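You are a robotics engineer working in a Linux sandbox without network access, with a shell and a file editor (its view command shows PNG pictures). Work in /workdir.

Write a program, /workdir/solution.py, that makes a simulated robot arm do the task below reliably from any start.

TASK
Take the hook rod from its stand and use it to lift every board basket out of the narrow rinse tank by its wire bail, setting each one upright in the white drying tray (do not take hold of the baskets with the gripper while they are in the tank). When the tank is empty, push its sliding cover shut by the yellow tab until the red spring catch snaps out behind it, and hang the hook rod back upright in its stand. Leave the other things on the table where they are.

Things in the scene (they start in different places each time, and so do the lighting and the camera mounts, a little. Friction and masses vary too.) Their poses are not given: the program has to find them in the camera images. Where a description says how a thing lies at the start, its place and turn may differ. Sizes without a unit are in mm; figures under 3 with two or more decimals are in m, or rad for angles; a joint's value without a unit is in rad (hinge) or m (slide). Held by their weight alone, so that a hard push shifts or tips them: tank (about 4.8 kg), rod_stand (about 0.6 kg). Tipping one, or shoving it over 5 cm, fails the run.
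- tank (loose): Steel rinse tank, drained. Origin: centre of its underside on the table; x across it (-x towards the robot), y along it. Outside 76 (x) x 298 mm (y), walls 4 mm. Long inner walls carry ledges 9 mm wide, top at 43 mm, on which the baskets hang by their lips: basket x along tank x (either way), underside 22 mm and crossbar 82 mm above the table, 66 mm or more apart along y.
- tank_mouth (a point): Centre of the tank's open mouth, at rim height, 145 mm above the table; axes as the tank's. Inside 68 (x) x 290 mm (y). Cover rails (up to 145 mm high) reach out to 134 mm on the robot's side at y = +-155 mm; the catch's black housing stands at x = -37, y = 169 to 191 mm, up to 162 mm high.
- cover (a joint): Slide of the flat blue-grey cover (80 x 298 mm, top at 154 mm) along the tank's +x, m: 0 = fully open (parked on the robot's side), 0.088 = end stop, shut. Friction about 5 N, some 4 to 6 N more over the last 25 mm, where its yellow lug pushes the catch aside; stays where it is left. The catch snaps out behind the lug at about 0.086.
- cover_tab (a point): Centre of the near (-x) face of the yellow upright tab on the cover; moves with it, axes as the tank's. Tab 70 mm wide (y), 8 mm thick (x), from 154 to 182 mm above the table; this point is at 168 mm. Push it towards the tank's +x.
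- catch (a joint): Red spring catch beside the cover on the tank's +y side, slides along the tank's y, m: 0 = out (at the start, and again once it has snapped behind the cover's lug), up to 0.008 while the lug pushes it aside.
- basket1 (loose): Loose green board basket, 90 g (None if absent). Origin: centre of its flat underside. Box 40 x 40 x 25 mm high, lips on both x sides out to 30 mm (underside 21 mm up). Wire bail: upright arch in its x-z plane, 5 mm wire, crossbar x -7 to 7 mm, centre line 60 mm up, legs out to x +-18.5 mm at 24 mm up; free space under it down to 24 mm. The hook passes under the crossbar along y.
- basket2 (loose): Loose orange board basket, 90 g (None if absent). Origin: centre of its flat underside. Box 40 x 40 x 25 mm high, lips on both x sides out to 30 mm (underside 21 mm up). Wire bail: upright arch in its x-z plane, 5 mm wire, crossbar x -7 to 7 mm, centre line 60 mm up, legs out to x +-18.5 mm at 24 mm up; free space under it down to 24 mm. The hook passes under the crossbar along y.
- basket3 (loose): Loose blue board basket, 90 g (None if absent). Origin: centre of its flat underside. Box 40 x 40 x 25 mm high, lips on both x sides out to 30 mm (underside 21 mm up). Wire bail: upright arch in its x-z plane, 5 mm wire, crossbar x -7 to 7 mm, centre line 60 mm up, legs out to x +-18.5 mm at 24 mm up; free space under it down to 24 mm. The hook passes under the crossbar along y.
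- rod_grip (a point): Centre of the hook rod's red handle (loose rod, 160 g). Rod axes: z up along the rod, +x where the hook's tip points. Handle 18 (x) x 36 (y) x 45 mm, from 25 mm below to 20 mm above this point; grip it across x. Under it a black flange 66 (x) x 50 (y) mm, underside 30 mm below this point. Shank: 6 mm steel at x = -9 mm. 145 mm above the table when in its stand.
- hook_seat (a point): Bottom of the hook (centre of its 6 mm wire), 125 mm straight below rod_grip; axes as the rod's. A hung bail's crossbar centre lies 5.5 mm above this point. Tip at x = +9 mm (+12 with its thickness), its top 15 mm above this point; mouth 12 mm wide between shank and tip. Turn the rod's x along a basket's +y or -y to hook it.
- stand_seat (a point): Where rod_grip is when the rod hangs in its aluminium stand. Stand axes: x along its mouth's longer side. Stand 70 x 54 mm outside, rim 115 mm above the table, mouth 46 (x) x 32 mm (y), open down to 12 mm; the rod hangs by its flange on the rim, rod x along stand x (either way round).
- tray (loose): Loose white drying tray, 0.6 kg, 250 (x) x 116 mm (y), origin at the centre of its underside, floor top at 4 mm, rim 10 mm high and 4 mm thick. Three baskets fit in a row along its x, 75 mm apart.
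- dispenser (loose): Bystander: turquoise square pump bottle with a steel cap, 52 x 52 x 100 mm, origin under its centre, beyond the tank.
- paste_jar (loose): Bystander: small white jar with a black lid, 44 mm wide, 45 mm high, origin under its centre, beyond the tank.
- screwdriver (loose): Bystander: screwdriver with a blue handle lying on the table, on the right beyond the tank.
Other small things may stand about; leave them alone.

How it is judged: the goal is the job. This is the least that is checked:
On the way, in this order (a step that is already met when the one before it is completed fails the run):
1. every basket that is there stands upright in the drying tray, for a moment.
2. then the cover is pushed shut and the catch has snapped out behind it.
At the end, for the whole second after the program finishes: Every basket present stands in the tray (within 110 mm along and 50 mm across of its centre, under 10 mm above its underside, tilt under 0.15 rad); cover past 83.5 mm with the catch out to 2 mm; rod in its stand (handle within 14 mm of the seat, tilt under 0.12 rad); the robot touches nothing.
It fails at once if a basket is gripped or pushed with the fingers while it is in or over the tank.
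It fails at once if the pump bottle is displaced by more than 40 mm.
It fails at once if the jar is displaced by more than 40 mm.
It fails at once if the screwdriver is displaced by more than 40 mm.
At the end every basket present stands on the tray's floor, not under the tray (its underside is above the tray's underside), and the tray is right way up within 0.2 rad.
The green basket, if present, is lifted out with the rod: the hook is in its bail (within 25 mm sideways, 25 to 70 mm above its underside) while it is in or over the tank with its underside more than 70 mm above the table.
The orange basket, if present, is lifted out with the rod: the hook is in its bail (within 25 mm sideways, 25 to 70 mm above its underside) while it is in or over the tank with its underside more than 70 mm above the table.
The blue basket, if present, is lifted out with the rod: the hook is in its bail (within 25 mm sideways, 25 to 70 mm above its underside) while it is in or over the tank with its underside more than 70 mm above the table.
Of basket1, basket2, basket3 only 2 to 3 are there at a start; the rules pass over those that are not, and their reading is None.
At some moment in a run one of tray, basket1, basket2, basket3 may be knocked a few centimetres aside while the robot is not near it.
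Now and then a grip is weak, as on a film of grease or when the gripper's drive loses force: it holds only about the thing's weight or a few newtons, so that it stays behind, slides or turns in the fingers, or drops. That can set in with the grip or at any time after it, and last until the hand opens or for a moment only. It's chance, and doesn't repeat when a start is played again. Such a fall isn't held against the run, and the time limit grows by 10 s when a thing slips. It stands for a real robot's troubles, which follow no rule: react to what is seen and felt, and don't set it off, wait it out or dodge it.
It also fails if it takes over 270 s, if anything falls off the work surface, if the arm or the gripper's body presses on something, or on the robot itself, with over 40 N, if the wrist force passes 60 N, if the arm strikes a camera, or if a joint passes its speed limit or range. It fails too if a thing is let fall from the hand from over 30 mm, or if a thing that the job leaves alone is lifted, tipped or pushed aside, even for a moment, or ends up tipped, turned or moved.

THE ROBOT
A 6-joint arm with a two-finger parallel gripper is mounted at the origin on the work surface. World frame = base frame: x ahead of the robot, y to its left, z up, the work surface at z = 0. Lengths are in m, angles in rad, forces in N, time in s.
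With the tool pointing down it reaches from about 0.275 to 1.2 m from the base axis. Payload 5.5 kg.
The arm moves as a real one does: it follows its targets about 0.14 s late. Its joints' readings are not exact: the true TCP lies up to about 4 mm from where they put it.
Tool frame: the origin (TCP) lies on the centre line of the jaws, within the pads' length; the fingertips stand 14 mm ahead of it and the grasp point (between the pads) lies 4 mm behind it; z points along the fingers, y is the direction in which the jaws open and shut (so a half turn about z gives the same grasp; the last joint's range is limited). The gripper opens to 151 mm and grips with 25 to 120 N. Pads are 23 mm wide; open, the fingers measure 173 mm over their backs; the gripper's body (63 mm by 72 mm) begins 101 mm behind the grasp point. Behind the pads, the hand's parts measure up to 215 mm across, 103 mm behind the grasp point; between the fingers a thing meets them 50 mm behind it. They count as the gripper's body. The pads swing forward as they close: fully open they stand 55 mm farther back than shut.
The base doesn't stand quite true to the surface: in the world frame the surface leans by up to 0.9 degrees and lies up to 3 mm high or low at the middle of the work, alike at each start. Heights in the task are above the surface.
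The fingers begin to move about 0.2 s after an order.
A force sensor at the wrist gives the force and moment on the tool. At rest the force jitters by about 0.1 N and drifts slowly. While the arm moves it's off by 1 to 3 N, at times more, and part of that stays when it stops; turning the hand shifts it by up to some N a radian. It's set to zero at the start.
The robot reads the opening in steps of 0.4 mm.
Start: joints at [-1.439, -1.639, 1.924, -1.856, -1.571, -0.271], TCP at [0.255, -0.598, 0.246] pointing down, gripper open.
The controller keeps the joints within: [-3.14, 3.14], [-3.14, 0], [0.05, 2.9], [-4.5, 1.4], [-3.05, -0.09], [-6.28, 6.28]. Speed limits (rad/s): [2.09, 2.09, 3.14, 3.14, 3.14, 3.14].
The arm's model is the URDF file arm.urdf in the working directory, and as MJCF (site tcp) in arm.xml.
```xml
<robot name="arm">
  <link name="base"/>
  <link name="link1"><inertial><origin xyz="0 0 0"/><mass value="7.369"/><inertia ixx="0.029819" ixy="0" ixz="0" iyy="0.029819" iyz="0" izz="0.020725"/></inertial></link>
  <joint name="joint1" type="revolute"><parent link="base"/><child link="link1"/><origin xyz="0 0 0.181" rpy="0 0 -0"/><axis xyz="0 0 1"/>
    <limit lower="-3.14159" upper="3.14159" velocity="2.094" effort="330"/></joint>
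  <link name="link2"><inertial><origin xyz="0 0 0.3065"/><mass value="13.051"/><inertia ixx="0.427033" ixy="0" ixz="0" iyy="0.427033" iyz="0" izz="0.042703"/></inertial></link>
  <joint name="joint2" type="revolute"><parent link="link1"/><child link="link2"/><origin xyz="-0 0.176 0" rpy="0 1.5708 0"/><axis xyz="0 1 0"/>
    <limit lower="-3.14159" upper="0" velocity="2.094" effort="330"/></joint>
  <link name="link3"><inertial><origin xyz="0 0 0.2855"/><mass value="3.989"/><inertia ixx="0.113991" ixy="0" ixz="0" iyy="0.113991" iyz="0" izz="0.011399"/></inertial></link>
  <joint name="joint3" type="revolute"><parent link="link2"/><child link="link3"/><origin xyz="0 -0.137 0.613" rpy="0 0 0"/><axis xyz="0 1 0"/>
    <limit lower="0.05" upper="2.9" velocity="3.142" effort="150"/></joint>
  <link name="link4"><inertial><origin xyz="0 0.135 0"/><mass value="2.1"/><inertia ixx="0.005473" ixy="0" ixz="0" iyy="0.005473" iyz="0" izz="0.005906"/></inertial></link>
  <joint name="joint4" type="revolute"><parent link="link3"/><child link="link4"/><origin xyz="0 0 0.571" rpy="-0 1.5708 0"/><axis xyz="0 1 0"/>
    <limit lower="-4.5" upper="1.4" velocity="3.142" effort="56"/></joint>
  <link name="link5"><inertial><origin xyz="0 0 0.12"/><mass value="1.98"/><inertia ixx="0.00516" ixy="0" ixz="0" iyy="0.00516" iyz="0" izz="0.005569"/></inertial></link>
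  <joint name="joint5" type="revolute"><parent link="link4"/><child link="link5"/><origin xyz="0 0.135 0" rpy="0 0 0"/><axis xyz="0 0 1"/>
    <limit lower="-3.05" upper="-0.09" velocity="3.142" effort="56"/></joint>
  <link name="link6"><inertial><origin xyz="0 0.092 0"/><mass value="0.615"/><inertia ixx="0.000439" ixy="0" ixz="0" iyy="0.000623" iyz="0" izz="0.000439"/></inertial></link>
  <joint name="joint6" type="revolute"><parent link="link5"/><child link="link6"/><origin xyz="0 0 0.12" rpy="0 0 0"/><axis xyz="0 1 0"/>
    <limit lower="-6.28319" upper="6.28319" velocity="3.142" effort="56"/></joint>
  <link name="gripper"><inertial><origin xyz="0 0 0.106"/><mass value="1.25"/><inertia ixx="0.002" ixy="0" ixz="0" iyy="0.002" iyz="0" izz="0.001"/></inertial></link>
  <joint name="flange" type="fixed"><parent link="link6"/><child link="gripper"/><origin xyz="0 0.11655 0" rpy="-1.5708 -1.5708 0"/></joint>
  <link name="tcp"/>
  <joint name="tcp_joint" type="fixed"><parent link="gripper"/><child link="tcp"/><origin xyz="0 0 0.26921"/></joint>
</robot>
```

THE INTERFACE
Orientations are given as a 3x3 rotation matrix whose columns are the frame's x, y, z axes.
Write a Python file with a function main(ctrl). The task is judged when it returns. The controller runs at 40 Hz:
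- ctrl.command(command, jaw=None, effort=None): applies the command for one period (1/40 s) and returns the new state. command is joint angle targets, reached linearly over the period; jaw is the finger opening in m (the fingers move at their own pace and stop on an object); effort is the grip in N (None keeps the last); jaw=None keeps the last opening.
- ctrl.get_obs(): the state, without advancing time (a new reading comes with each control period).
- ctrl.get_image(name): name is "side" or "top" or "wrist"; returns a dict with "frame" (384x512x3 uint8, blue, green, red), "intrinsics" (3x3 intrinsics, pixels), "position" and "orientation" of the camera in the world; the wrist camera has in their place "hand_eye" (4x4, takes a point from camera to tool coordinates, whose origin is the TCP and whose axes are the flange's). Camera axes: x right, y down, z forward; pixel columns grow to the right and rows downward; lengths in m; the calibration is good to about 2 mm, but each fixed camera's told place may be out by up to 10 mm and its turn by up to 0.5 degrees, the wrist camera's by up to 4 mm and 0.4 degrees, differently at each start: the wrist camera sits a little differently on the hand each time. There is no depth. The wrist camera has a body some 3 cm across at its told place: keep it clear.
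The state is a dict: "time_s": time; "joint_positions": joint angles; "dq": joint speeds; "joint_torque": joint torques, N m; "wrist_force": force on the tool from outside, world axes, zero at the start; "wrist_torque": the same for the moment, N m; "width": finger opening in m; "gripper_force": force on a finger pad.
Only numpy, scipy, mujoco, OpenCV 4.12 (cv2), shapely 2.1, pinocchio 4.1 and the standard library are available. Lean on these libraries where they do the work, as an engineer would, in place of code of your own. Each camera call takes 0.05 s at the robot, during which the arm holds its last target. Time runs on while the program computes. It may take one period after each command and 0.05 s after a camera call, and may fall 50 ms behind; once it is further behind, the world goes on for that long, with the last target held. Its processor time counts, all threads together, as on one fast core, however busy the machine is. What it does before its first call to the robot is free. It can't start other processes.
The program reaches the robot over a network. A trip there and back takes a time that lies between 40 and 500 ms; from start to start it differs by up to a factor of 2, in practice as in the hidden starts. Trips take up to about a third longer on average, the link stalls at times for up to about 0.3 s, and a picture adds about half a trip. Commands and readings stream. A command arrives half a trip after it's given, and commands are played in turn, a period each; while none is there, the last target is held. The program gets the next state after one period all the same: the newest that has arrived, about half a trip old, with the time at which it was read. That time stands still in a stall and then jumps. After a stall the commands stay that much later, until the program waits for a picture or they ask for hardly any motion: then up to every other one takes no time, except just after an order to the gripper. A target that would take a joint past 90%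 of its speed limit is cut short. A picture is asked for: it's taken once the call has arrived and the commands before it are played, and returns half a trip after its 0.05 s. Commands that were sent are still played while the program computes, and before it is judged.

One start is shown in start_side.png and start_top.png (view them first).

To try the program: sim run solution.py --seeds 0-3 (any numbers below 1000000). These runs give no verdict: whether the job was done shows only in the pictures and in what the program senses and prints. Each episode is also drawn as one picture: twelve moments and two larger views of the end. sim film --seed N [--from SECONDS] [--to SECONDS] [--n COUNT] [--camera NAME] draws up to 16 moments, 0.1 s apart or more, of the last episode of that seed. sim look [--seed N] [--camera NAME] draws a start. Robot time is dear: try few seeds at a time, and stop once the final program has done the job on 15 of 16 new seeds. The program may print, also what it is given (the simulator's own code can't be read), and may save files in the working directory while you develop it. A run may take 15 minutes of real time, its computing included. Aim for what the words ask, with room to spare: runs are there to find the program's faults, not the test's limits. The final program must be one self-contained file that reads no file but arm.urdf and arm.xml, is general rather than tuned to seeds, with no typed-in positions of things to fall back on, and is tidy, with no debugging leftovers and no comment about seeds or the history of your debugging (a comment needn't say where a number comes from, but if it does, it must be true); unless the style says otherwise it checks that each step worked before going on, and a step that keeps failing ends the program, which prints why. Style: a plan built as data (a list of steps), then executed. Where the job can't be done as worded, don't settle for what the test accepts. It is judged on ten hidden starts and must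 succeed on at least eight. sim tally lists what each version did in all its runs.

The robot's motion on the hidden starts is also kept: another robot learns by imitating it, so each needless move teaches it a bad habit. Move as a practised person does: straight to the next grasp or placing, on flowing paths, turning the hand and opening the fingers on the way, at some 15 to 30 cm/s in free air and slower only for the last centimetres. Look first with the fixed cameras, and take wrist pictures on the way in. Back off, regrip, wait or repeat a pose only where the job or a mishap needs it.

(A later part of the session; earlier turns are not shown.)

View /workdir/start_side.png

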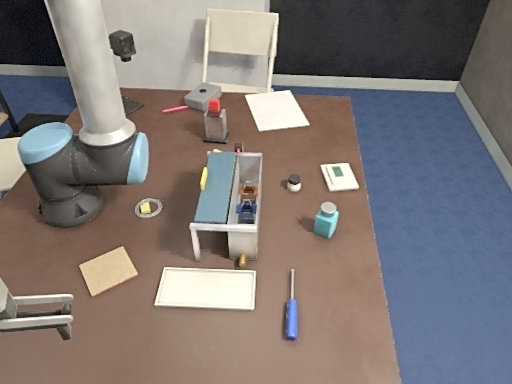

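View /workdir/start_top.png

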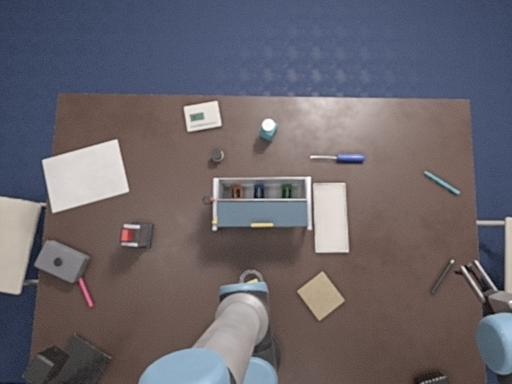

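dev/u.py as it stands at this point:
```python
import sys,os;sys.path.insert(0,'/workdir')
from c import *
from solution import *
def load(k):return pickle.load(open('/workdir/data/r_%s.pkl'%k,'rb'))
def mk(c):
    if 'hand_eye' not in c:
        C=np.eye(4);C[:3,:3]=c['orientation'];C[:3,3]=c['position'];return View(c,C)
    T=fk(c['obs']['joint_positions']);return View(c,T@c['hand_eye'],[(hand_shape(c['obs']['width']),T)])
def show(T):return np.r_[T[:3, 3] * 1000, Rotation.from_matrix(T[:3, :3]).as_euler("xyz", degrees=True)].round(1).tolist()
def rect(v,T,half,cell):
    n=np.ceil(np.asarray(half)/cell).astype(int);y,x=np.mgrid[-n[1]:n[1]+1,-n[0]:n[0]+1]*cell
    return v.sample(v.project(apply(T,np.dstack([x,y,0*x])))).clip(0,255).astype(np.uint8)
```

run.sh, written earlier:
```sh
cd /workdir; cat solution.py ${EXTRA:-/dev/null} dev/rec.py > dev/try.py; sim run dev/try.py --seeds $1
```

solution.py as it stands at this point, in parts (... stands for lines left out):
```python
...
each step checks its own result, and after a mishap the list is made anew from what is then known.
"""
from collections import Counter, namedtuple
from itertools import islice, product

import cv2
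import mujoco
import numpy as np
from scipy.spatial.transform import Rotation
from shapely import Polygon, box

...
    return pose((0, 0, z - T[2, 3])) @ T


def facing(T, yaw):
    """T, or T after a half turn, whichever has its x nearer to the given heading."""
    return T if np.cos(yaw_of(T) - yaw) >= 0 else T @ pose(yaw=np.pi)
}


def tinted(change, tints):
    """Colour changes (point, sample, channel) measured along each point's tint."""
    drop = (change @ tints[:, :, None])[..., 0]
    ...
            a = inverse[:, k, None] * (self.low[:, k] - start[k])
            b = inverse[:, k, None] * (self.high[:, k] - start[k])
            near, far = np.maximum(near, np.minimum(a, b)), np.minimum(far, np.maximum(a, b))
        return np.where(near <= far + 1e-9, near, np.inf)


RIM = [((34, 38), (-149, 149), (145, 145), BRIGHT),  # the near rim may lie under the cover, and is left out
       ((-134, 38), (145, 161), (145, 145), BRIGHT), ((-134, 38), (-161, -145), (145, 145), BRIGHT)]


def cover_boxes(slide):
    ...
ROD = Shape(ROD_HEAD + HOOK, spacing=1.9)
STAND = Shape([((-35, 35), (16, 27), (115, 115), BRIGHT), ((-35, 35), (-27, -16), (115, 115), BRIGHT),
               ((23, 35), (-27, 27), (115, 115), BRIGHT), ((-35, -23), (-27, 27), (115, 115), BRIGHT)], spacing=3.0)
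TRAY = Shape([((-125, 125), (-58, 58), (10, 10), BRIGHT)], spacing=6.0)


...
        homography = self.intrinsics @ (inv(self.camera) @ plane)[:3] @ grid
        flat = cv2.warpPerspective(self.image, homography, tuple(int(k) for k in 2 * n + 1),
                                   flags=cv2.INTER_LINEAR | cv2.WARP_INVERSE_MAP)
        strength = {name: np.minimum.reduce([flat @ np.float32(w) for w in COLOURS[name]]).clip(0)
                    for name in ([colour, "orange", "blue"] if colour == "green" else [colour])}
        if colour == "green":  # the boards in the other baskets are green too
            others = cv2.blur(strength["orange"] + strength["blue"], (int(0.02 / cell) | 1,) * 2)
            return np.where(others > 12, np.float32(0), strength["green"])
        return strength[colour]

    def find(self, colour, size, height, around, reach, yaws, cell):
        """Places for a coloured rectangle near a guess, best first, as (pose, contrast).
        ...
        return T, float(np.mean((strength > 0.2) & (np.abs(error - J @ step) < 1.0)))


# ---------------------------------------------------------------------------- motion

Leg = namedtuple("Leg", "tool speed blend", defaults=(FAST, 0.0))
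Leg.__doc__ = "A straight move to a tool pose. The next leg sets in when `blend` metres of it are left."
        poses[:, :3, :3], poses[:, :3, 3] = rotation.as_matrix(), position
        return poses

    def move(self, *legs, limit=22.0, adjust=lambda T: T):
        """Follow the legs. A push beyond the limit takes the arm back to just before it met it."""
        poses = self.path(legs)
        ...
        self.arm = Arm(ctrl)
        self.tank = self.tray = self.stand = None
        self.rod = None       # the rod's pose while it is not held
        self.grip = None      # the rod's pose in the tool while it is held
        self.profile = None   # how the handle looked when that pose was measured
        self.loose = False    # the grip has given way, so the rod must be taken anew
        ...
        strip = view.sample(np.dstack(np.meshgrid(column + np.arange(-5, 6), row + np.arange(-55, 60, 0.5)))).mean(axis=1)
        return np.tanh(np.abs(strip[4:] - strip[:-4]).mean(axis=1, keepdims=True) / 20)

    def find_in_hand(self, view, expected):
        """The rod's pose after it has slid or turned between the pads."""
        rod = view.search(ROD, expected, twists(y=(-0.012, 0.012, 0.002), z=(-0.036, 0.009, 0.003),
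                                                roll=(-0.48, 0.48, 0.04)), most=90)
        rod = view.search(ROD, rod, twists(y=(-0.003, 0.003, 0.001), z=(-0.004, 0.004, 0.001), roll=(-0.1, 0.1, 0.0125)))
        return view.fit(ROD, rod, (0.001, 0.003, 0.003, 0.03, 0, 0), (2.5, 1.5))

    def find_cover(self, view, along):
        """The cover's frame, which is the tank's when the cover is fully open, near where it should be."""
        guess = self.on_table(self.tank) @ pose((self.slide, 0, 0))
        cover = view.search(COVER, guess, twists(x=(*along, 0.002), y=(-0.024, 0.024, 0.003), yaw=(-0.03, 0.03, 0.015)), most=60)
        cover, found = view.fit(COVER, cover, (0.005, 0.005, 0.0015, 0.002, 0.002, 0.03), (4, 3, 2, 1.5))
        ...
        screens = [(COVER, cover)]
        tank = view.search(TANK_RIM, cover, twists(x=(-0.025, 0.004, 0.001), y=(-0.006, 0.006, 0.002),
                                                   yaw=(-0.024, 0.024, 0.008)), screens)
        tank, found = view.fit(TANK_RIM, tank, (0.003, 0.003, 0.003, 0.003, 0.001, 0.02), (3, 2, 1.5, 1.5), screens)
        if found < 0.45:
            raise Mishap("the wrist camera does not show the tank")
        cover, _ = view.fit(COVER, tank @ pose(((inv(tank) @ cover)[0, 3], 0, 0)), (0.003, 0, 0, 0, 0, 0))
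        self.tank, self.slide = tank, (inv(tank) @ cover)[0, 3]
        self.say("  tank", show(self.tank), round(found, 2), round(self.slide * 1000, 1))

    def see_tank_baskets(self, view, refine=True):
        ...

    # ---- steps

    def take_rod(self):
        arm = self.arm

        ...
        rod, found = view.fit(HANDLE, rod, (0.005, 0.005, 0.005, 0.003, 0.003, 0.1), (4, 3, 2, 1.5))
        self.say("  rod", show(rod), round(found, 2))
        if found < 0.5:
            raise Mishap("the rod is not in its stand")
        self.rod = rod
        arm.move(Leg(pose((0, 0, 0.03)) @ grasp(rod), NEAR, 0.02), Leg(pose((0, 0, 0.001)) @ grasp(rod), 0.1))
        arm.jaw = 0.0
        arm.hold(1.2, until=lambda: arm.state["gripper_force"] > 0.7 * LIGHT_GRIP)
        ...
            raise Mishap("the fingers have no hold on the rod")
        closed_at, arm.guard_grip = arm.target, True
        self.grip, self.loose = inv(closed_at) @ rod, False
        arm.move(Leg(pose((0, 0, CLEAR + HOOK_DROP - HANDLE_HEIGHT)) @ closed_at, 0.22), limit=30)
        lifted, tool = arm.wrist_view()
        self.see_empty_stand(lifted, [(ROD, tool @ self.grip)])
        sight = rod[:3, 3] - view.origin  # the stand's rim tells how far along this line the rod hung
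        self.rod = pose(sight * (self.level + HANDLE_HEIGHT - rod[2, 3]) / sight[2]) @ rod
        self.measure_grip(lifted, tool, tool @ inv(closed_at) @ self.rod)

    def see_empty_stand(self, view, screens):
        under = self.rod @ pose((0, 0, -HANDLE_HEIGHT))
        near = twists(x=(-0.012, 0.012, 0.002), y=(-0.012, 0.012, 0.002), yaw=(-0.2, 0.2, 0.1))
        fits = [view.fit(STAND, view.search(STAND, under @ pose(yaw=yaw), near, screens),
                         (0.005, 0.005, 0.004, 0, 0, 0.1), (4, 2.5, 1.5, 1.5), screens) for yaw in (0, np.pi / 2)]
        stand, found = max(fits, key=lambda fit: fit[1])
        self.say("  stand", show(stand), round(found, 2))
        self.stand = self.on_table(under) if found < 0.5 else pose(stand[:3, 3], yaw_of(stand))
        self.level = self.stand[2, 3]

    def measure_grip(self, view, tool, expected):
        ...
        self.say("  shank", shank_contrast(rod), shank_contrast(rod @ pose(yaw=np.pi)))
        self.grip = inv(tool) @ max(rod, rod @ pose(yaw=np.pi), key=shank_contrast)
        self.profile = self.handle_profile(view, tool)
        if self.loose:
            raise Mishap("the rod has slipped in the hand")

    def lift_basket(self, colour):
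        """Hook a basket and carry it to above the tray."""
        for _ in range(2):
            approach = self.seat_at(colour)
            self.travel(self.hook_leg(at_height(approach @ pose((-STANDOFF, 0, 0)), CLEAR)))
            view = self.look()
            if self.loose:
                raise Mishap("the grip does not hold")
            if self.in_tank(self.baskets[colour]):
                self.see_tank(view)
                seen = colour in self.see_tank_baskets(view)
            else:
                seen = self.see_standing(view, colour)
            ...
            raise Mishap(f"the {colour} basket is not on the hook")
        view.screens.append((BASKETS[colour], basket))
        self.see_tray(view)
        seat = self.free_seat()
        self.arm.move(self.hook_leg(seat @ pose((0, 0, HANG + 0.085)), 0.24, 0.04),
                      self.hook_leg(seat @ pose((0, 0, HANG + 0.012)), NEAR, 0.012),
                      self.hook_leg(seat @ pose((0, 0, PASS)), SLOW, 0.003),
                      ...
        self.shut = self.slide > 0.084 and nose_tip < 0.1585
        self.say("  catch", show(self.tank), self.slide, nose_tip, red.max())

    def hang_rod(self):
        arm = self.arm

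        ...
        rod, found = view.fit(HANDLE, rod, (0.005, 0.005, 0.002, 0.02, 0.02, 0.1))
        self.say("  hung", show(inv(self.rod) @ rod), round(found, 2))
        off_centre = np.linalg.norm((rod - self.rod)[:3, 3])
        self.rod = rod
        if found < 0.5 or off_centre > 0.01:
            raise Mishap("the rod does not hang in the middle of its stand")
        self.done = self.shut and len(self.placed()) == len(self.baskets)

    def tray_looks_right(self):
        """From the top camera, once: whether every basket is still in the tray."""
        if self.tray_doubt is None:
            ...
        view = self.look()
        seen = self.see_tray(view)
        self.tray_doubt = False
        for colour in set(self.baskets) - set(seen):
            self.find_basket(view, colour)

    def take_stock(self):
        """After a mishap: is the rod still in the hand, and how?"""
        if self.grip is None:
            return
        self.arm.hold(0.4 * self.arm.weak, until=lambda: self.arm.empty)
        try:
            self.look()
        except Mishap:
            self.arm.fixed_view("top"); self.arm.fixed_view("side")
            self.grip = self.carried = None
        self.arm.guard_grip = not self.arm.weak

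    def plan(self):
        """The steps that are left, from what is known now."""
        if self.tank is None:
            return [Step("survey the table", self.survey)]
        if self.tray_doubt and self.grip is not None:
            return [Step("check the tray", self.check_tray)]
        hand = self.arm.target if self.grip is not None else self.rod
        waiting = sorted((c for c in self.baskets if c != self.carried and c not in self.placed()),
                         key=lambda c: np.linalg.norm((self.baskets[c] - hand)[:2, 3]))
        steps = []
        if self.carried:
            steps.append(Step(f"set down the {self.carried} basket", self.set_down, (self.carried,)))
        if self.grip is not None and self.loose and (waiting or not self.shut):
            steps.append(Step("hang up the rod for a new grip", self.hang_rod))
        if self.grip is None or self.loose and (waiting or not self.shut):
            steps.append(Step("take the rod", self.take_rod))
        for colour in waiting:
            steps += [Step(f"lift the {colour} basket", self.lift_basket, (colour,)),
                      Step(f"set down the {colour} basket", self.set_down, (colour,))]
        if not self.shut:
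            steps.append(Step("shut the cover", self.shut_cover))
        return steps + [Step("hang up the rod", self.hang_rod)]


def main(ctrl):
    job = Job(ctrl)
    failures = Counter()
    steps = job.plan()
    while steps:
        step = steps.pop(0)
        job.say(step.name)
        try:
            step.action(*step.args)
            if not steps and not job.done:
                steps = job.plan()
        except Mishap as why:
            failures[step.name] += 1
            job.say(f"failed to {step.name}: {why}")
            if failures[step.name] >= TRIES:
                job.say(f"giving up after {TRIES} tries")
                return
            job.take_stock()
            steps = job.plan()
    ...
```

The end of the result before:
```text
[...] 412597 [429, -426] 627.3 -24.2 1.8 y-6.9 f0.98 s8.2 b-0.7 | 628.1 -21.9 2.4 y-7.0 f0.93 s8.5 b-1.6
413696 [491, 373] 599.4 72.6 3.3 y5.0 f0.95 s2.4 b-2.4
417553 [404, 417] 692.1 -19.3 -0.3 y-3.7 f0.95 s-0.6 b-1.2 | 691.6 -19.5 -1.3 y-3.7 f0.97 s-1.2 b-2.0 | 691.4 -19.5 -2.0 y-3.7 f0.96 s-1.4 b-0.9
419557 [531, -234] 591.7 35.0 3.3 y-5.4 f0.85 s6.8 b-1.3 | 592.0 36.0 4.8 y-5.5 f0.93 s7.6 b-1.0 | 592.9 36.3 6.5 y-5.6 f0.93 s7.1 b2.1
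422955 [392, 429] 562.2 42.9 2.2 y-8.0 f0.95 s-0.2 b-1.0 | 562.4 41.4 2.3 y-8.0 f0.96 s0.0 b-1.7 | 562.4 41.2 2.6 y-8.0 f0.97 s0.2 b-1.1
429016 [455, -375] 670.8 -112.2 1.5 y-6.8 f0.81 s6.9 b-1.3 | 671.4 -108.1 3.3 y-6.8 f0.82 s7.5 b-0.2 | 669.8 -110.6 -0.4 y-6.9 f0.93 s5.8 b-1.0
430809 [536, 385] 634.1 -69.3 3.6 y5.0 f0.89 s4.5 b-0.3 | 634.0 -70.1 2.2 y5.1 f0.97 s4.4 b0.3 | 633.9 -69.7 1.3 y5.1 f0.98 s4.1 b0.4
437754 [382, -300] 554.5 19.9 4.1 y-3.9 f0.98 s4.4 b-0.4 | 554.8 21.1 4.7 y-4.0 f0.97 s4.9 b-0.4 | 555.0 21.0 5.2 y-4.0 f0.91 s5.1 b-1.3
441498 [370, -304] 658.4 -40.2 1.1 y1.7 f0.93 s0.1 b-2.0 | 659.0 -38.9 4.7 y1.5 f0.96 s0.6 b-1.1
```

```bash
cd /workdir/dev; cat > t7.py <<'E'
from u import *
def dots(im,v,sh,T,sc=(),col=(0,255,0)):
    ix,n=v.outline(sh,T,sc)
    for a in v.project(apply(T,sh.points[ix])):cv2.circle(im,tuple(np.round((a+.5)*5).astype(int)),1,col,-1)
o=[]
for k,i,T,b,x0 in ((410231,3,pose((.6429,-.1052,-.0023),np.radians(-5.8)),None,185),(410231,6,pose((.6432,-.1047,.0019),np.radians(-5.8)),(.0024,-.0986),25),(419557,9,pose((.5929,.0363,.0065),np.radians(-5.6)),(.002,-.094),25)):
    c=load(k)[0][i];Tt=fk(c['obs']['joint_positions']-.07*c['obs']['dq']);v=View(c,Tt@c['hand_eye']);im=cv2.resize(c['frame'],None,fx=5,fy=5,interpolation=cv2.INTER_CUBIC)
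    dots(im,v,TANK_RIM,T)
    if b:dots(im,v,BASKETS['green'],T@pose((*b,.022)),[(TANK_WALLS,T)],(0,0,255))
    o.append(im[430:930,x0*5:x0*5+1600])
cv2.imwrite('../m.png',np.vstack(o))
E
python t7.py
```

View /workdir/m.png

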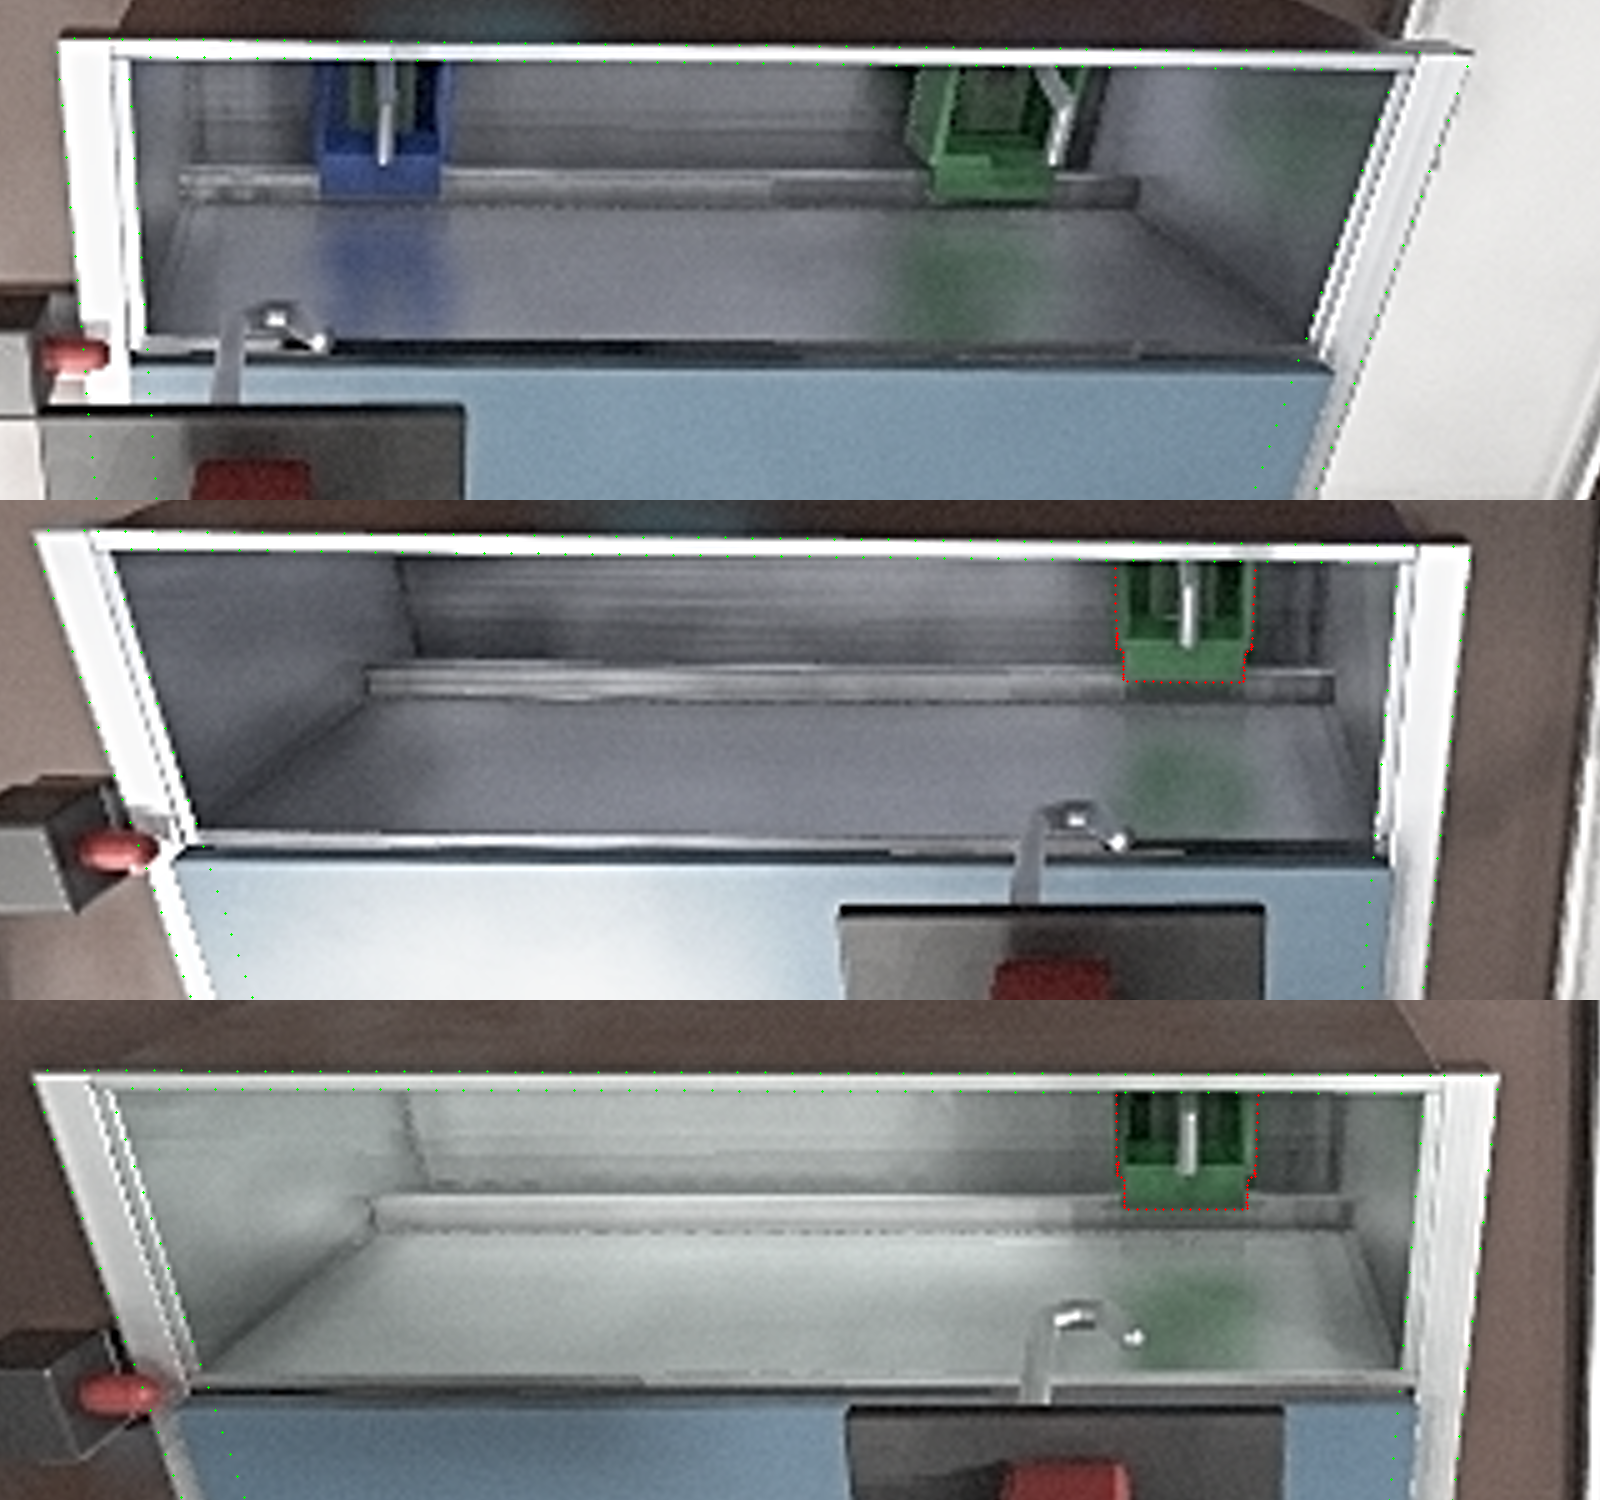

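```bash
cd /workdir; python - <<'E'
s=open('solution.py').read()
def rep(a,b):
    global s
    assert s.count(a)>=1,a
    s=s.replace(a,b)
def between(a,b,new):
    global s
    i=s.index(a);j=s.index(b,i);s=s[:i]+new+s[j:]
rep("from scipy.spatial","from scipy.optimize import minimize\nfrom scipy.spatial")
rep('''def facing(T, yaw):''','''def along_sight(T, eye, z):
    """T moved along the line from the eye through it, to the given height."""
    sight = T[:3, 3] - eye
    return pose(sight * (z - T[2, 3]) / sight[2]) @ T


def pointing_down(tool):
    """The tool swung the shortest way until it points straight down."""
    swung = tool.copy()
    swung[:3, :3] = Rotation.align_vectors([0, 0, -1], tool[:3, 2])[0].as_matrix() @ tool[:3, :3]
    return swung


def facing(T, yaw):''')
between('''        tank, found = view.fit(TANK_RIM, tank, (0.003''','''        self.say("  tank"''','''        tank, found = view.fit(TANK_RIM, tank, (0.003, 0.003, 0.001, 0.002, 0.001, 0.02), (3, 2, 1.5), screens)
        if found < 0.45:
            raise Mishap("the wrist camera does not show the tank")
        cover, _ = view.fit(COVER, tank @ pose(((inv(tank) @ cover)[0, 3], 0, 0)), (0.003, 0, 0, 0, 0, 0))
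        self.slide = (inv(tank) @ cover)[0, 3]
        tank, _ = view.fit(Shape(RIM + cover_boxes(self.slide), spacing=6.0), tank,
                           (0.002, 0.002, 0.001, 0.002, 0.001, 0.01), (2, 1.5))
        rim = tank @ pose((0.036, 0, 0.145))
        self.tank = along_sight(rim, view.origin, (rim[2, 3] + self.level + 0.145) / 2) @ inv(rim) @ tank
''')
between("        sight = rod[:3, 3] - view.origin","        self.measure_grip(",'''        self.rod = along_sight(rod, view.origin, self.level + HANDLE_HEIGHT)  # the stand's rim gives the better depth
''')
rep('''        return np.where(near <= far + 1e-9, near, np.inf)
''','''        return np.where(near <= far + 1e-9, near, np.inf)

    def touches(self, T, points, margin):
        local = apply(inv(T), points)[:, None]
        return np.all((local > self.low - margin) & (local < self.high + margin), axis=2).any()
''')
rep('''TRAY = Shape(''','''STAND_BLOCK = Shape([((-35, 35), (-27, 27), (0, 115), None), ((-48, 48), (-40, 40), (0, 12), None)])
BASKET_BLOCK = Shape([((-30, 30), (-20, 20), (0, 25), None), ((-21, 21), (-3, 3), (25, 63), None)])
# The open hand, its camera and the wrist, in tool axes; the tint only serves to put points on their edges.
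HAND_BULK = Shape([((-12, 12), (-50, 50), (-30, 11), DARK), ((-22, 22), (-85, 85), (-105, -25), DARK),
                   ((-36, 36), (-50, 50), (-270, -105), DARK), ((75, 125), (-10, 40), (-240, -185), DARK),
                   ((-60, 60), (-60, 60), (-450, -270), DARK)], spacing=10.0)
TRAY = Shape(''')
rep('''        strength = {name: np.minimum.reduce([flat @ np.float32(w) for w in COLOURS[name]]).clip(0)
                    for name in ([colour, "orange", "blue"] if colour == "green" else [colour])}
        if colour == "green":  # the boards in the other baskets are green too
            others = cv2.blur(strength["orange"] + strength["blue"], (int(0.02 / cell) | 1,) * 2)
            return np.where(others > 12, np.float32(0), strength["green"])
        return strength[colour]
''','''        strength = amount(colour, flat)
        if colour == "green":  # the boards in the other baskets are green too
            others = cv2.blur(amount("orange", flat) + amount("blue", flat), (int(0.02 / cell) | 1,) * 2)
            strength[others > 12] = 0
        return strength
''')
rep('''def tinted(change''','''def amount(colour, pixels):
    return np.minimum.reduce([pixels @ np.float32(weights) for weights in COLOURS[colour]]).clip(0)


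def tinted(change''')
rep('''# ---------------------------------------------------------------------------- motion
''','''def find_red(views, points):
    """Of the given points, the one that looks reddest in the two pictures that show it best."""
    votes = []
    for view in views:
        red = cv2.blur(np.float32(amount("red", view.image) > 25), (9, 9))
        column, row = np.round(view.project(points)).astype(int).T
        seen = view.shows(points)
        votes.append(seen * red[row * seen, column * seen])
    score = np.sort(votes, axis=0)[-2:].prod(axis=0)
    return points[score >= 0.9 * score.max()].mean(axis=0), score.max()


def match_rod_head(views, centre):
    """The rod's pose, whatever way it lies: its handle on the red pixels, its flange on the grey ones."""
    evidence = []
    for view in views:
        span = np.linspace(-1, 1, 31) * 0.06 * view.focal / np.linalg.norm(centre - view.origin)
        pixels = view.project(centre) + np.dstack(np.meshgrid(span, span))
        colours, rays = view.sample(pixels).reshape(-1, 3), view.rays(pixels.reshape(-1, 2))
        value = colours.max(axis=1)
        red = np.tanh((amount("red", colours) / (value + 20) - 0.15) / 0.08)
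        grey = np.tanh(np.minimum((0.14 - np.ptp(colours, axis=1) / (value + 10)) / 0.06, (160 - value) / 30))
        seen = view.shows(view.origin + rays * ((centre - view.origin) @ view.axes[:, 2]))
        evidence.append((view.origin, rays[seen], np.c_[red, 0.6 * grey][seen]))

    def posed(x):
        return nudged(pose(centre), np.r_[x[:3] * 0.02, x[3:]])

    def cost(x):
        T, total = posed(x), 0.0
        for origin, rays, worth in evidence:
            hits = HANDLE.cast(T, origin, rays)
            rows = np.flatnonzero(np.isfinite(hits.min(axis=1)))
            total -= worth[rows, hits[rows].argmin(axis=1)].sum()
        return total

    starts = sorted(np.c_[np.zeros((1000, 3)), Rotation.random(1000, 0).as_rotvec()], key=cost)[:6]
    results = [minimize(cost, x, method="Nelder-Mead",
                        options={"initial_simplex": x + 0.3 * np.eye(7, 6), "maxfev": 250}) for x in starts]
    return posed(min(results, key=lambda result: result.fun).x)


# ---------------------------------------------------------------------------- motion
''')
rep('''    def move(self, *legs''','''    def can_follow(self, *legs):
        """Whether the legs keep every joint well within its range and its speed."""
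        joints, (low, high) = self.joints, self.model.jnt_range.T
        for T in self.path(legs):
            joints, before = self.inverse(T, joints), joints
            if np.abs(joints - before).max() > 1.8 * PERIOD or np.any((joints < low + 0.1) | (joints > high - 0.1)):
                return False
        return True

    def move(self, *legs''')
between("    def find_in_hand","    def find_cover",'''    def find_in_hand(self, view, expected):
        """The rod's pose after it has slid or turned between the pads."""
        across_x = abs(self.grip[1, 0]) > 0.7
        side, turn = ("y", "roll") if across_x else ("x", "pitch")
        wide = twists(z=(-0.036, 0.009, 0.003), **{side: (-0.012, 0.012, 0.002), turn: (-0.48, 0.48, 0.04)})
        fine = twists(z=(-0.004, 0.004, 0.001), **{side: (-0.003, 0.003, 0.001), turn: (-0.1, 0.1, 0.0125)})
        rod = view.search(ROD, view.search(ROD, expected, wide, most=90), fine)
        return view.fit(ROD, rod, (0.002, 0.002, 0.003, 0.03 * across_x, 0.03 * (not across_x), 0), (2.5, 1.5))

''')
rep('''            raise Mishap("the rod is not in its stand")''','''            self.fallen_near = self.rod[:3, 3]
            raise Mishap("the rod is not in its stand")''')
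rep('''        under = self.rod @ pose((0, 0, -HANDLE_HEIGHT))
''','''        under = self.rod @ pose((0, 0, -HANDLE_HEIGHT)) if self.stand is None else self.stand
''')
rep('''        self.stand = self.on_table(under) if found < 0.5 else pose(stand[:3, 3], yaw_of(stand))
''','''        stand = stand if found > 0.5 else under
        self.stand = pose(stand[:3, 3], yaw_of(stand))
''')
between("    def hang_rod","    def tray_looks_right",'''    def seated(self, lift):
        """The rod over its stand, that way round which the hand reaches best: leaning away from the base."""
        def effort(rod):
            tool, outward = rod @ inv(self.grip), rod[:2, 3] / np.linalg.norm(rod[:2, 3])
            turn = turn_between(pointing_down(self.arm.target), pointing_down(tool))
            return np.linalg.norm(turn) + 12 * (tool[:2, 2] @ outward) * np.linalg.norm(tool[:2, 2]) ** 2

        return min((self.stand @ pose((0, 0, HANDLE_HEIGHT + lift), yaw) for yaw in (0, np.pi)), key=effort)

    def hang_rod(self):
        arm = self.arm
        self.travel(self.rod_leg(self.seated(CLEAR + HOOK_DROP - HANDLE_HEIGHT)))
        view = self.look()
        stand = view.search(STAND, self.stand, twists(x=(-0.014, 0.014, 0.002), y=(-0.014, 0.014, 0.002), yaw=(-0.1, 0.1, 0.05)))
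        stand, found = view.fit(STAND, stand, (0.005, 0.005, 0.002, 0, 0, 0.05))
        self.say("  stand", show(stand), round(found, 2))
        if found > 0.6:
            self.stand = stand
        if self.shut and not self.loose and not self.tray_looks_right():
            raise Mishap("the tray does not look as it was left")
        self.rod = self.seated(0)
        arm.move(self.rod_leg(self.seated(0.115), NEAR, 0.03), self.rod_leg(self.seated(0.014), NEAR, 0.008),
                 self.rod_leg(self.seated(0.005 if self.loose else 0.0), 0.04), limit=30)
        self.grip, arm.jaw = None, OPENING
        arm.hold(1.0, until=lambda: arm.state["width"] > (0.05 if self.loose else 0.03))
        arm.move(Leg(pose((0, 0, 0.08)) @ arm.target, 0.2), limit=35)
        if self.work_left():
            return
        if self.loose:
            self.travel(Leg(at_height(self.grasp(self.rod), HANDLE_HEIGHT + 0.08)))
        hung = self.rod
        self.see_hung_rod()
        self.say("  hung", show(inv(hung) @ self.rod))
        if np.linalg.norm((self.rod - hung)[:3, 3]) > 0.011:
            raise Mishap("the rod does not hang in the middle of its stand")
        self.done = True

    def find_fallen_rod(self):
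        """Look from two sides at where the rod fell, then closely at how it lies."""
        arm, views = self.arm, []
        outward = np.arctan2(*self.fallen_near[1::-1])
        lookout = pose((*self.fallen_near[:2], 0.33), outward)
        for shift in ((-0.02, 0.05, 0), (-0.09, -0.05, 0)):
            place = lookout @ pose(shift)
            place[:2, 3] *= max(1, 0.34 / np.linalg.norm(place[:2, 3]))
            self.travel(Leg(place @ POINT_DOWN))
            views.append(self.look())
        views += [arm.fixed_view("top"), arm.fixed_view("side")]
        points = twists(x=(-0.24, 0.24, 0.008), y=(-0.24, 0.24, 0.008), z=(0.012, 0.22, 0.008))[:, :3] + (*self.fallen_near[:2], 0)
        points = points[np.linalg.norm(points - apply(self.tank, (CATCH_X, 0.178, 0.153)), axis=1) > 0.04]
        centre, score = find_red(views, points)
        self.say("  red", centre, score)
        if score < 0.25:
            raise Mishap("no camera shows the rod")
        self.travel(Leg(pose((*centre[:2], max(0.22, centre[2] + 0.1)), outward) @ pose((-0.03, 0, 0)) @ POINT_DOWN))
        view = self.look()
        rod = match_rod_head([view, *views[:2]], centre)
        rod, found = max((view.fit(ROD, rod @ pose(yaw=yaw), (0.003, 0.003, 0.003, 0.06, 0.06, 0.06), (5, 3, 2, 1.5))
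                          for yaw in (0, np.pi)), key=lambda fit: fit[1])
        self.say("  fallen", show(rod), found)
        if found < 0.4:
            raise Mishap("cannot make out how the rod lies")
        return rod

    def fallen_grasps(self, rod):
        """Tool poses that take a lying rod by its handle and keep clear of all else, best first."""
        obstacles = [(TANK_WALLS, self.tank), (Shape(cover_boxes(self.slide)), self.tank), (STAND_BLOCK, self.stand),
                     *[(BASKET_BLOCK, T) for T in self.baskets.values()]]
        grasps = []
        for yaw, pitch, back in product(np.arange(4) * np.pi / 2, np.radians(range(0, 106, 7)), (0, 0.004, 0.008)):
            tool = rod @ pose((0, 0, 0.002), yaw, pitch) @ pose((0, 0, back)) @ POINT_DOWN
            tilt = np.arccos(-tool[2, 2])
            if tilt > 0.75 or np.linalg.norm(apply(tool, (0, 0, -0.39))[:2]) < 0.36:
                continue
            points = apply(tool, HAND_BULK.points)
            floor = self.level + (0.007 if self.in_tray(rod) else 0.003)
            swept = np.vstack([points + (0, 0, z) for z in np.arange(0, 0.2, 0.03)])
            if points[:, 2].min() > floor and not any(shape.touches(T, swept, 0.006) for shape, T in obstacles):
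                grasps.append((pitch + 0.3 * tilt + 25 * back + 0.3 * abs(np.cos(yaw)), tool))
        return [tool for _, tool in sorted(grasps, key=lambda grasp: grasp[0])]

    def pick_up_rod(self):
        """Take a fallen rod however it lies, and bring it upright over its stand."""
        arm = self.arm
        arm.jaw, arm.effort = 0.072, LIGHT_GRIP
        rod = self.find_fallen_rod()
        if rod[2, 2] > 0.95 and np.linalg.norm(apply(self.stand, (0, 0, HANDLE_HEIGHT)) - rod[:3, 3]) < 0.025:
            self.rod, self.fallen_near = pose(rod[:3, 3], yaw_of(rod)), None
            return
        for tool in self.fallen_grasps(rod):
            above = at_height(tool, max(0.25, tool[2, 3] + 0.07))
            reach = [Leg(pointing_down(above), FAST, 0.03), Leg(above), Leg(pose((0, 0, 0.02)) @ tool, NEAR, 0.012), Leg(tool, 0.03)]
            if arm.can_follow(*reach):
                break
        else:
            raise Mishap("the hand cannot get at the rod where it lies")
        arm.move(*reach, limit=14)
        self.close_hand()
        jaw = np.argmax(np.abs(tool[:3, 1] @ rod[:3, :2]))
        squared = Rotation.align_vectors([0, np.sign(tool[:3, 1] @ rod[:3, jaw]), 0], tool[:3, :3].T @ rod[:3, jaw])[0]
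        self.grip, self.loose, self.fallen_near = inv(tool) @ rod, True, None
        self.grip[:3, :3] = squared.as_matrix() @ self.grip[:3, :3]
        high = at_height(tool, 0.34)
        arm.move(Leg(high, NEAR), limit=25)
        view, tool = arm.wrist_view()
        rod = view.search(HANDLE, tool @ self.grip, twists(**{"xy"[jaw]: (-0.01, 0.01, 0.001)}))
        rod, found = max((self.find_in_hand(view, rod @ pose(yaw=yaw)) for yaw in (0, np.pi)), key=lambda fit: fit[1])
        self.say("  picked", show(inv(tool @ self.grip) @ rod), found)
        if found > 0.5:
            self.grip = inv(tool) @ rod
        self.profile = self.handle_profile(view, tool)
        over_stand = self.rod_leg(self.seated(CLEAR + HOOK_DROP - HANDLE_HEIGHT)).tool
        carry = [Leg(pointing_down(high)), Leg(at_height(pointing_down(over_stand), 0.34), FAST, 0.05), Leg(over_stand)]
        if not arm.can_follow(*carry):
            raise Mishap("the arm cannot bring the rod upright over its stand")
        arm.move(*carry)

''')
between("    def take_rod(self):","        self.rod = rod\n        arm.move(Leg(pose((0, 0, 0.03))",'''    def grasp(self, rod):
        """The tool pose that grips a hanging rod; of the two, that which leans less towards the base."""
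        heading = yaw_of(self.arm.target) if self.loose and abs(rod[0, 0]) > 0.5 else 0.0
        return facing(pose(rod[:3, 3], yaw_of(rod) + np.pi / 2), heading) @ pose(pitch=LEAN) @ POINT_DOWN

    def see_hung_rod(self):
        """Measure the rod in its stand from just above; returns where it was seen from."""
        view = self.look()
        rod, _ = next(view.find("red", (0.018, 0.04), 0.015, self.rod, (0.03, 0.03), HALF_TURN, 0.0015))
        rod = view.search(HANDLE, rod, twists(x=(-0.004, 0.004, 0.001), y=(-0.012, 0.012, 0.0015), yaw=(-0.25, 0.25, 0.05)))
        rod, found = view.fit(HANDLE, rod, (0.005, 0.005, 0.004, 0.002, 0.002, 0.1), (4, 3, 2, 1.5))
        self.say("  rod", show(rod), round(found, 2))
        if found < 0.5:
            self.fallen_near = None if self.stand is None else self.rod[:3, 3]
            raise Mishap("the rod is not in its stand")
        self.rod = pose(rod[:3, 3], yaw_of(rod))
        return view.origin

    def close_hand(self):
        arm = self.arm
        arm.jaw = 0.0
        arm.hold(1.2, until=lambda: arm.state["gripper_force"] > 0.7 * LIGHT_GRIP)
        if arm.weak or arm.empty:
            raise Mishap("the fingers have no hold on the rod")
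        arm.guard_grip = True

    def take_rod(self):
        arm = self.arm
        arm.jaw, arm.effort = OPENING, LIGHT_GRIP
        arm.hold(0.6 * (arm.state["width"] < 0.03), until=lambda: arm.state["width"] > 0.03)
        self.travel(Leg(at_height(self.grasp(self.rod), HANDLE_HEIGHT + 0.08)))
        eye = self.see_hung_rod()
        grasp = self.grasp(self.rod)
        arm.move(Leg(pose((0, 0, 0.03)) @ grasp, NEAR, 0.02), Leg(pose((0, 0, 0.001)) @ grasp, 0.1))
        self.close_hand()
        closed_at = arm.target
        self.grip, self.loose, self.profile = inv(closed_at) @ self.rod, False, None
''')
between("        self.rod = rod\n        arm.move(Leg(pose((0, 0, 0.03))","        arm.move(Leg(pose((0, 0, CLEAR + HOOK_DROP","")
rep("along_sight(rod, view.origin, self.level + HANDLE_HEIGHT)","along_sight(self.rod, eye, self.level + HANDLE_HEIGHT)")
rep('''        self.see_empty_stand(lifted''','''        self.see_empty_stand(lifted''')
between("    def take_stock","def main",'''    def take_stock(self):
        """After a mishap: is the rod still in the hand, and how does it sit there?"""
        arm = self.arm
        if self.grip is None:
            return
        arm.hold(0.4 * arm.weak, until=lambda: arm.empty or not arm.weak)
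        arm.guard_grip = not arm.weak
        if self.profile is None and not arm.empty:  # it gave way while still in the stand
            arm.move(Leg(pose((0, 0, 0.008)) @ self.rod @ inv(self.grip), NEAR), limit=35)
        elif not arm.empty:
            self.look()
            return
        place = (arm.tool @ self.grip)[:3, 3]
        if np.linalg.norm(place[:2] - self.rod[:2, 3]) > 0.02:
            self.fallen_near = place
        self.grip = self.carried = None
        arm.jaw = OPENING
        arm.hold(0.8)

    def work_left(self):
        return not self.shut or len(self.placed()) < len(self.baskets) or bool(self.tray_doubt)

    def plan(self):
        """The steps that are left, as far as they follow from what is known now."""
        if self.tank is None:
            return [Step("survey the table", self.survey)]
        if self.fallen_near is not None:
            return [Step("pick up the fallen rod", self.pick_up_rod)]
        steps = []
        if self.carried:
            steps.append(Step(f"set down the {self.carried} basket", self.set_down, (self.carried,)))
        if self.grip is not None and self.loose:
            return steps + [Step("hang up the rod for a new grip", self.hang_rod)]
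        if self.grip is None:
            steps.append(Step("take the rod", self.take_rod))
        if self.tray_doubt:
            return steps + [Step("check the tray", self.check_tray)]
        start = self.rod if self.grip is None else self.arm.target
        waiting = [c for c in self.baskets if c != self.carried and c not in self.placed()]
        for colour in sorted(waiting, key=lambda c: np.linalg.norm((self.baskets[c] - start)[:2, 3])):
            steps += [Step(f"lift the {colour} basket", self.lift_basket, (colour,)),
                      Step(f"set down the {colour} basket", self.set_down, (colour,))]
        if not self.shut:
            steps.append(Step("shut the cover", self.shut_cover))
        return steps + [Step("hang up the rod", self.hang_rod)]


''')
s=s[:s.index("def main")]+'''def main(ctrl):
    job, failures = Job(ctrl), Counter()
    while not job.done:
        try:
            for step in job.plan():
                job.say(step.name)
                step.action(*step.args)
        except Mishap as why:
            failures[step.name] += 1
            job.say(f"failed to {step.name}: {why}")
            if failures[step.name] >= TRIES:
                job.say(f"giving up after {TRIES} tries")
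                return
            with suppress(Mishap):  # the next step meets it again and counts it
                job.take_stock()
    job.say("done")
'''
rep("from itertools","from contextlib import suppress\nfrom itertools")
rep('''        self.grip = None      #''','''        self.fallen_near = None  # where the rod was last, if it has fallen
        self.grip = None      #''')
rep('''        for colour in set(self.baskets) - set(seen):
            self.find_basket(view, colour)
''','''        for colour in set(self.baskets) - set(seen):
            self.find_basket(view, colour)
        if self.tray_doubt:
            raise Mishap("a basket stands nowhere that the cameras show; it may lie on its side")
''')
rep('''        if self.loose:
            raise Mishap("the grip does not hold")

    def shut_cover''','''        if self.loose:
            raise Mishap("the grip does not hold")
        if len(self.placed()) <= placed_before:
            raise Mishap("a basket does not stand clear of the tray's rim")

    def shut_cover''')
rep('''        seat = self.free_seat()
''','''        seat, placed_before = self.free_seat(), len(self.placed())
''')
open('solution.py','w').write(s)
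E
cat > dev/x2.py <<'E'


def main(ctrl):
    import os
    job=Job(ctrl);job.survey();job.take_rod();arm=job.arm
    side=np.sign(job.stand[1,3])
    job.arm.move(job.hook_leg(job.seat_for(pose((job.stand[0,3]+.03,job.stand[1,3]+side*.14,.195)))))
    job.arm.move(job.hook_leg(job.seat_for(pose((job.stand[0,3]+.03,job.stand[1,3]+side*.14,.02),.3,.1))))
    arm.jaw=.04;arm.hold(.6);arm.move(Leg(at_height(arm.target,.3)));arm.jaw=0;arm.hold(.7)
    job.take_stock()
    job.baskets={};job.shut=True;job.tray_doubt=False
    for n in range(4):
        try:
            for step in job.plan():
                job.say(step.name);step.action(*step.args)
        except Mishap as e:
            job.say('FAIL',e);job.take_stock()
        if job.done:break
E
EXTRA=dev/x2.py bash dev/run.sh 14-15 | grep -v "0.0 s"
```

```text
seed 14: ran (39.59 s, 0.94 s of it while the program computed)
  peaks (forces smoothed over 0.04 s; joint_speed as a share of its limit): {'wrist_N': 8.69, 'joint_speed': 0.73}
  printed:
       2.0 s    rod [433.8, -443.8, 148.9, 0.0, -0.0, -81.1] 0.88
       5.0 s    stand [433.7, -442.6, 2.3, 0.0, 0.0, 9.2] 0.99
       5.0 s    grip [2.8, -0.4, 0.1, 0.0, 0.0, 0.4] 0.98
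       5.0 s    shank 19.245348 5.254921
      10.3 s  pick up the fallen rod
      13.3 s    red [ 0.64991084 -0.57299313  0.02084211] 1.0
      15.5 s    fallen [652.2, -584.1, 21.8, -178.3, 68.2, -27.2] 0.7723880597014925
      22.0 s    picked [10.1, 3.0, 2.6, -0.0, -1.7, 180.0] 0.7355769230769231
      24.9 s  hang up the rod for a new grip
      25.3 s    in hand 0.0 0.7 36
      25.3 s    stand [433.7, -442.6, 2.3, 0.0, 0.0, 9.2] 0.0
      30.4 s    rod [445.4, -436.6, 149.8, 0.0, 0.1, 9.8] 0.85
      30.4 s    hung [12.5, 4.0, 2.5, 0.0, 0.0, 0.6]
      30.4 s  FAIL the rod does not hang in the middle of its stand
      30.4 s  take the rod
      31.3 s    rod [445.4, -438.5, 147.2, 0.0, 0.1, 10.5] 0.87
      34.3 s    stand [439.3, -439.5, 2.9, 0.0, 0.0, 9.3] 1.0
      34.3 s    grip [2.6, -0.8, 0.0, -0.0, 0.1, 0.3] 0.92
      34.3 s    shank 1.8000212 8.836608
      34.3 s  hang up the rod
      35.1 s    in hand 0.0 0.93 36
      35.1 s    stand [439.1, -439.6, 2.6, 0.0, 0.0, 9.2] 1.0
      38.3 s    rod [439.6, -439.2, 147.8, -0.0, -0.0, -170.5] 0.91
      38.3 s    hung [-0.5, -0.3, 0.2, 0.0, 0.0, 0.3]
    saved 442059
seed 15: ran (31.22 s, 1.27 s of it while the program computed)
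  peaks (forces smoothed over 0.04 s; joint_speed as a share of its limit): {'wrist_N': 24.43, 'joint_speed': 0.48}
  printed:
       2.3 s    rod [456.5, -267.6, 149.0, -0.0, 0.0, 85.0] 0.85
       5.2 s    stand [455.7, -266.6, 3.5, 0.0, -0.0, 175.6] 0.97
       5.2 s    grip [2.0, 0.1, 0.0, 0.0, -0.0, -0.7] 0.83
       5.2 s    shank 5.3964367 15.191943
      10.6 s  pick up the fallen rod
      13.4 s    red [ 0.64278638 -0.36119629  0.04072131] 1.0
      15.4 s    fallen [645.7, -359.8, 36.8, -85.1, 13.3, -24.4] 0.5318352059925093
      22.2 s    picked [2.8, 11.9, -11.8, -7.3, -0.0, -0.0] 0.37727272727272726
      24.9 s  hang up the rod for a new grip
      25.2 s    in hand 0.0 0.48 33
      25.2 s    stand [455.7, -266.6, 3.5, 0.0, 0.0, 175.6] 0.0
      29.9 s    rod [457.4, -261.3, 156.3, -0.0, 0.0, -2.1] 0.81
      29.9 s    hung [1.3, 5.4, 7.8, 0.0, 0.0, 2.3]
    saved 445582
seed 14 drawn, picture: /workdir/pics/film_22_14.png
seed 15 drawn, picture: /workdir/pics/film_22_15.png
2 run
```

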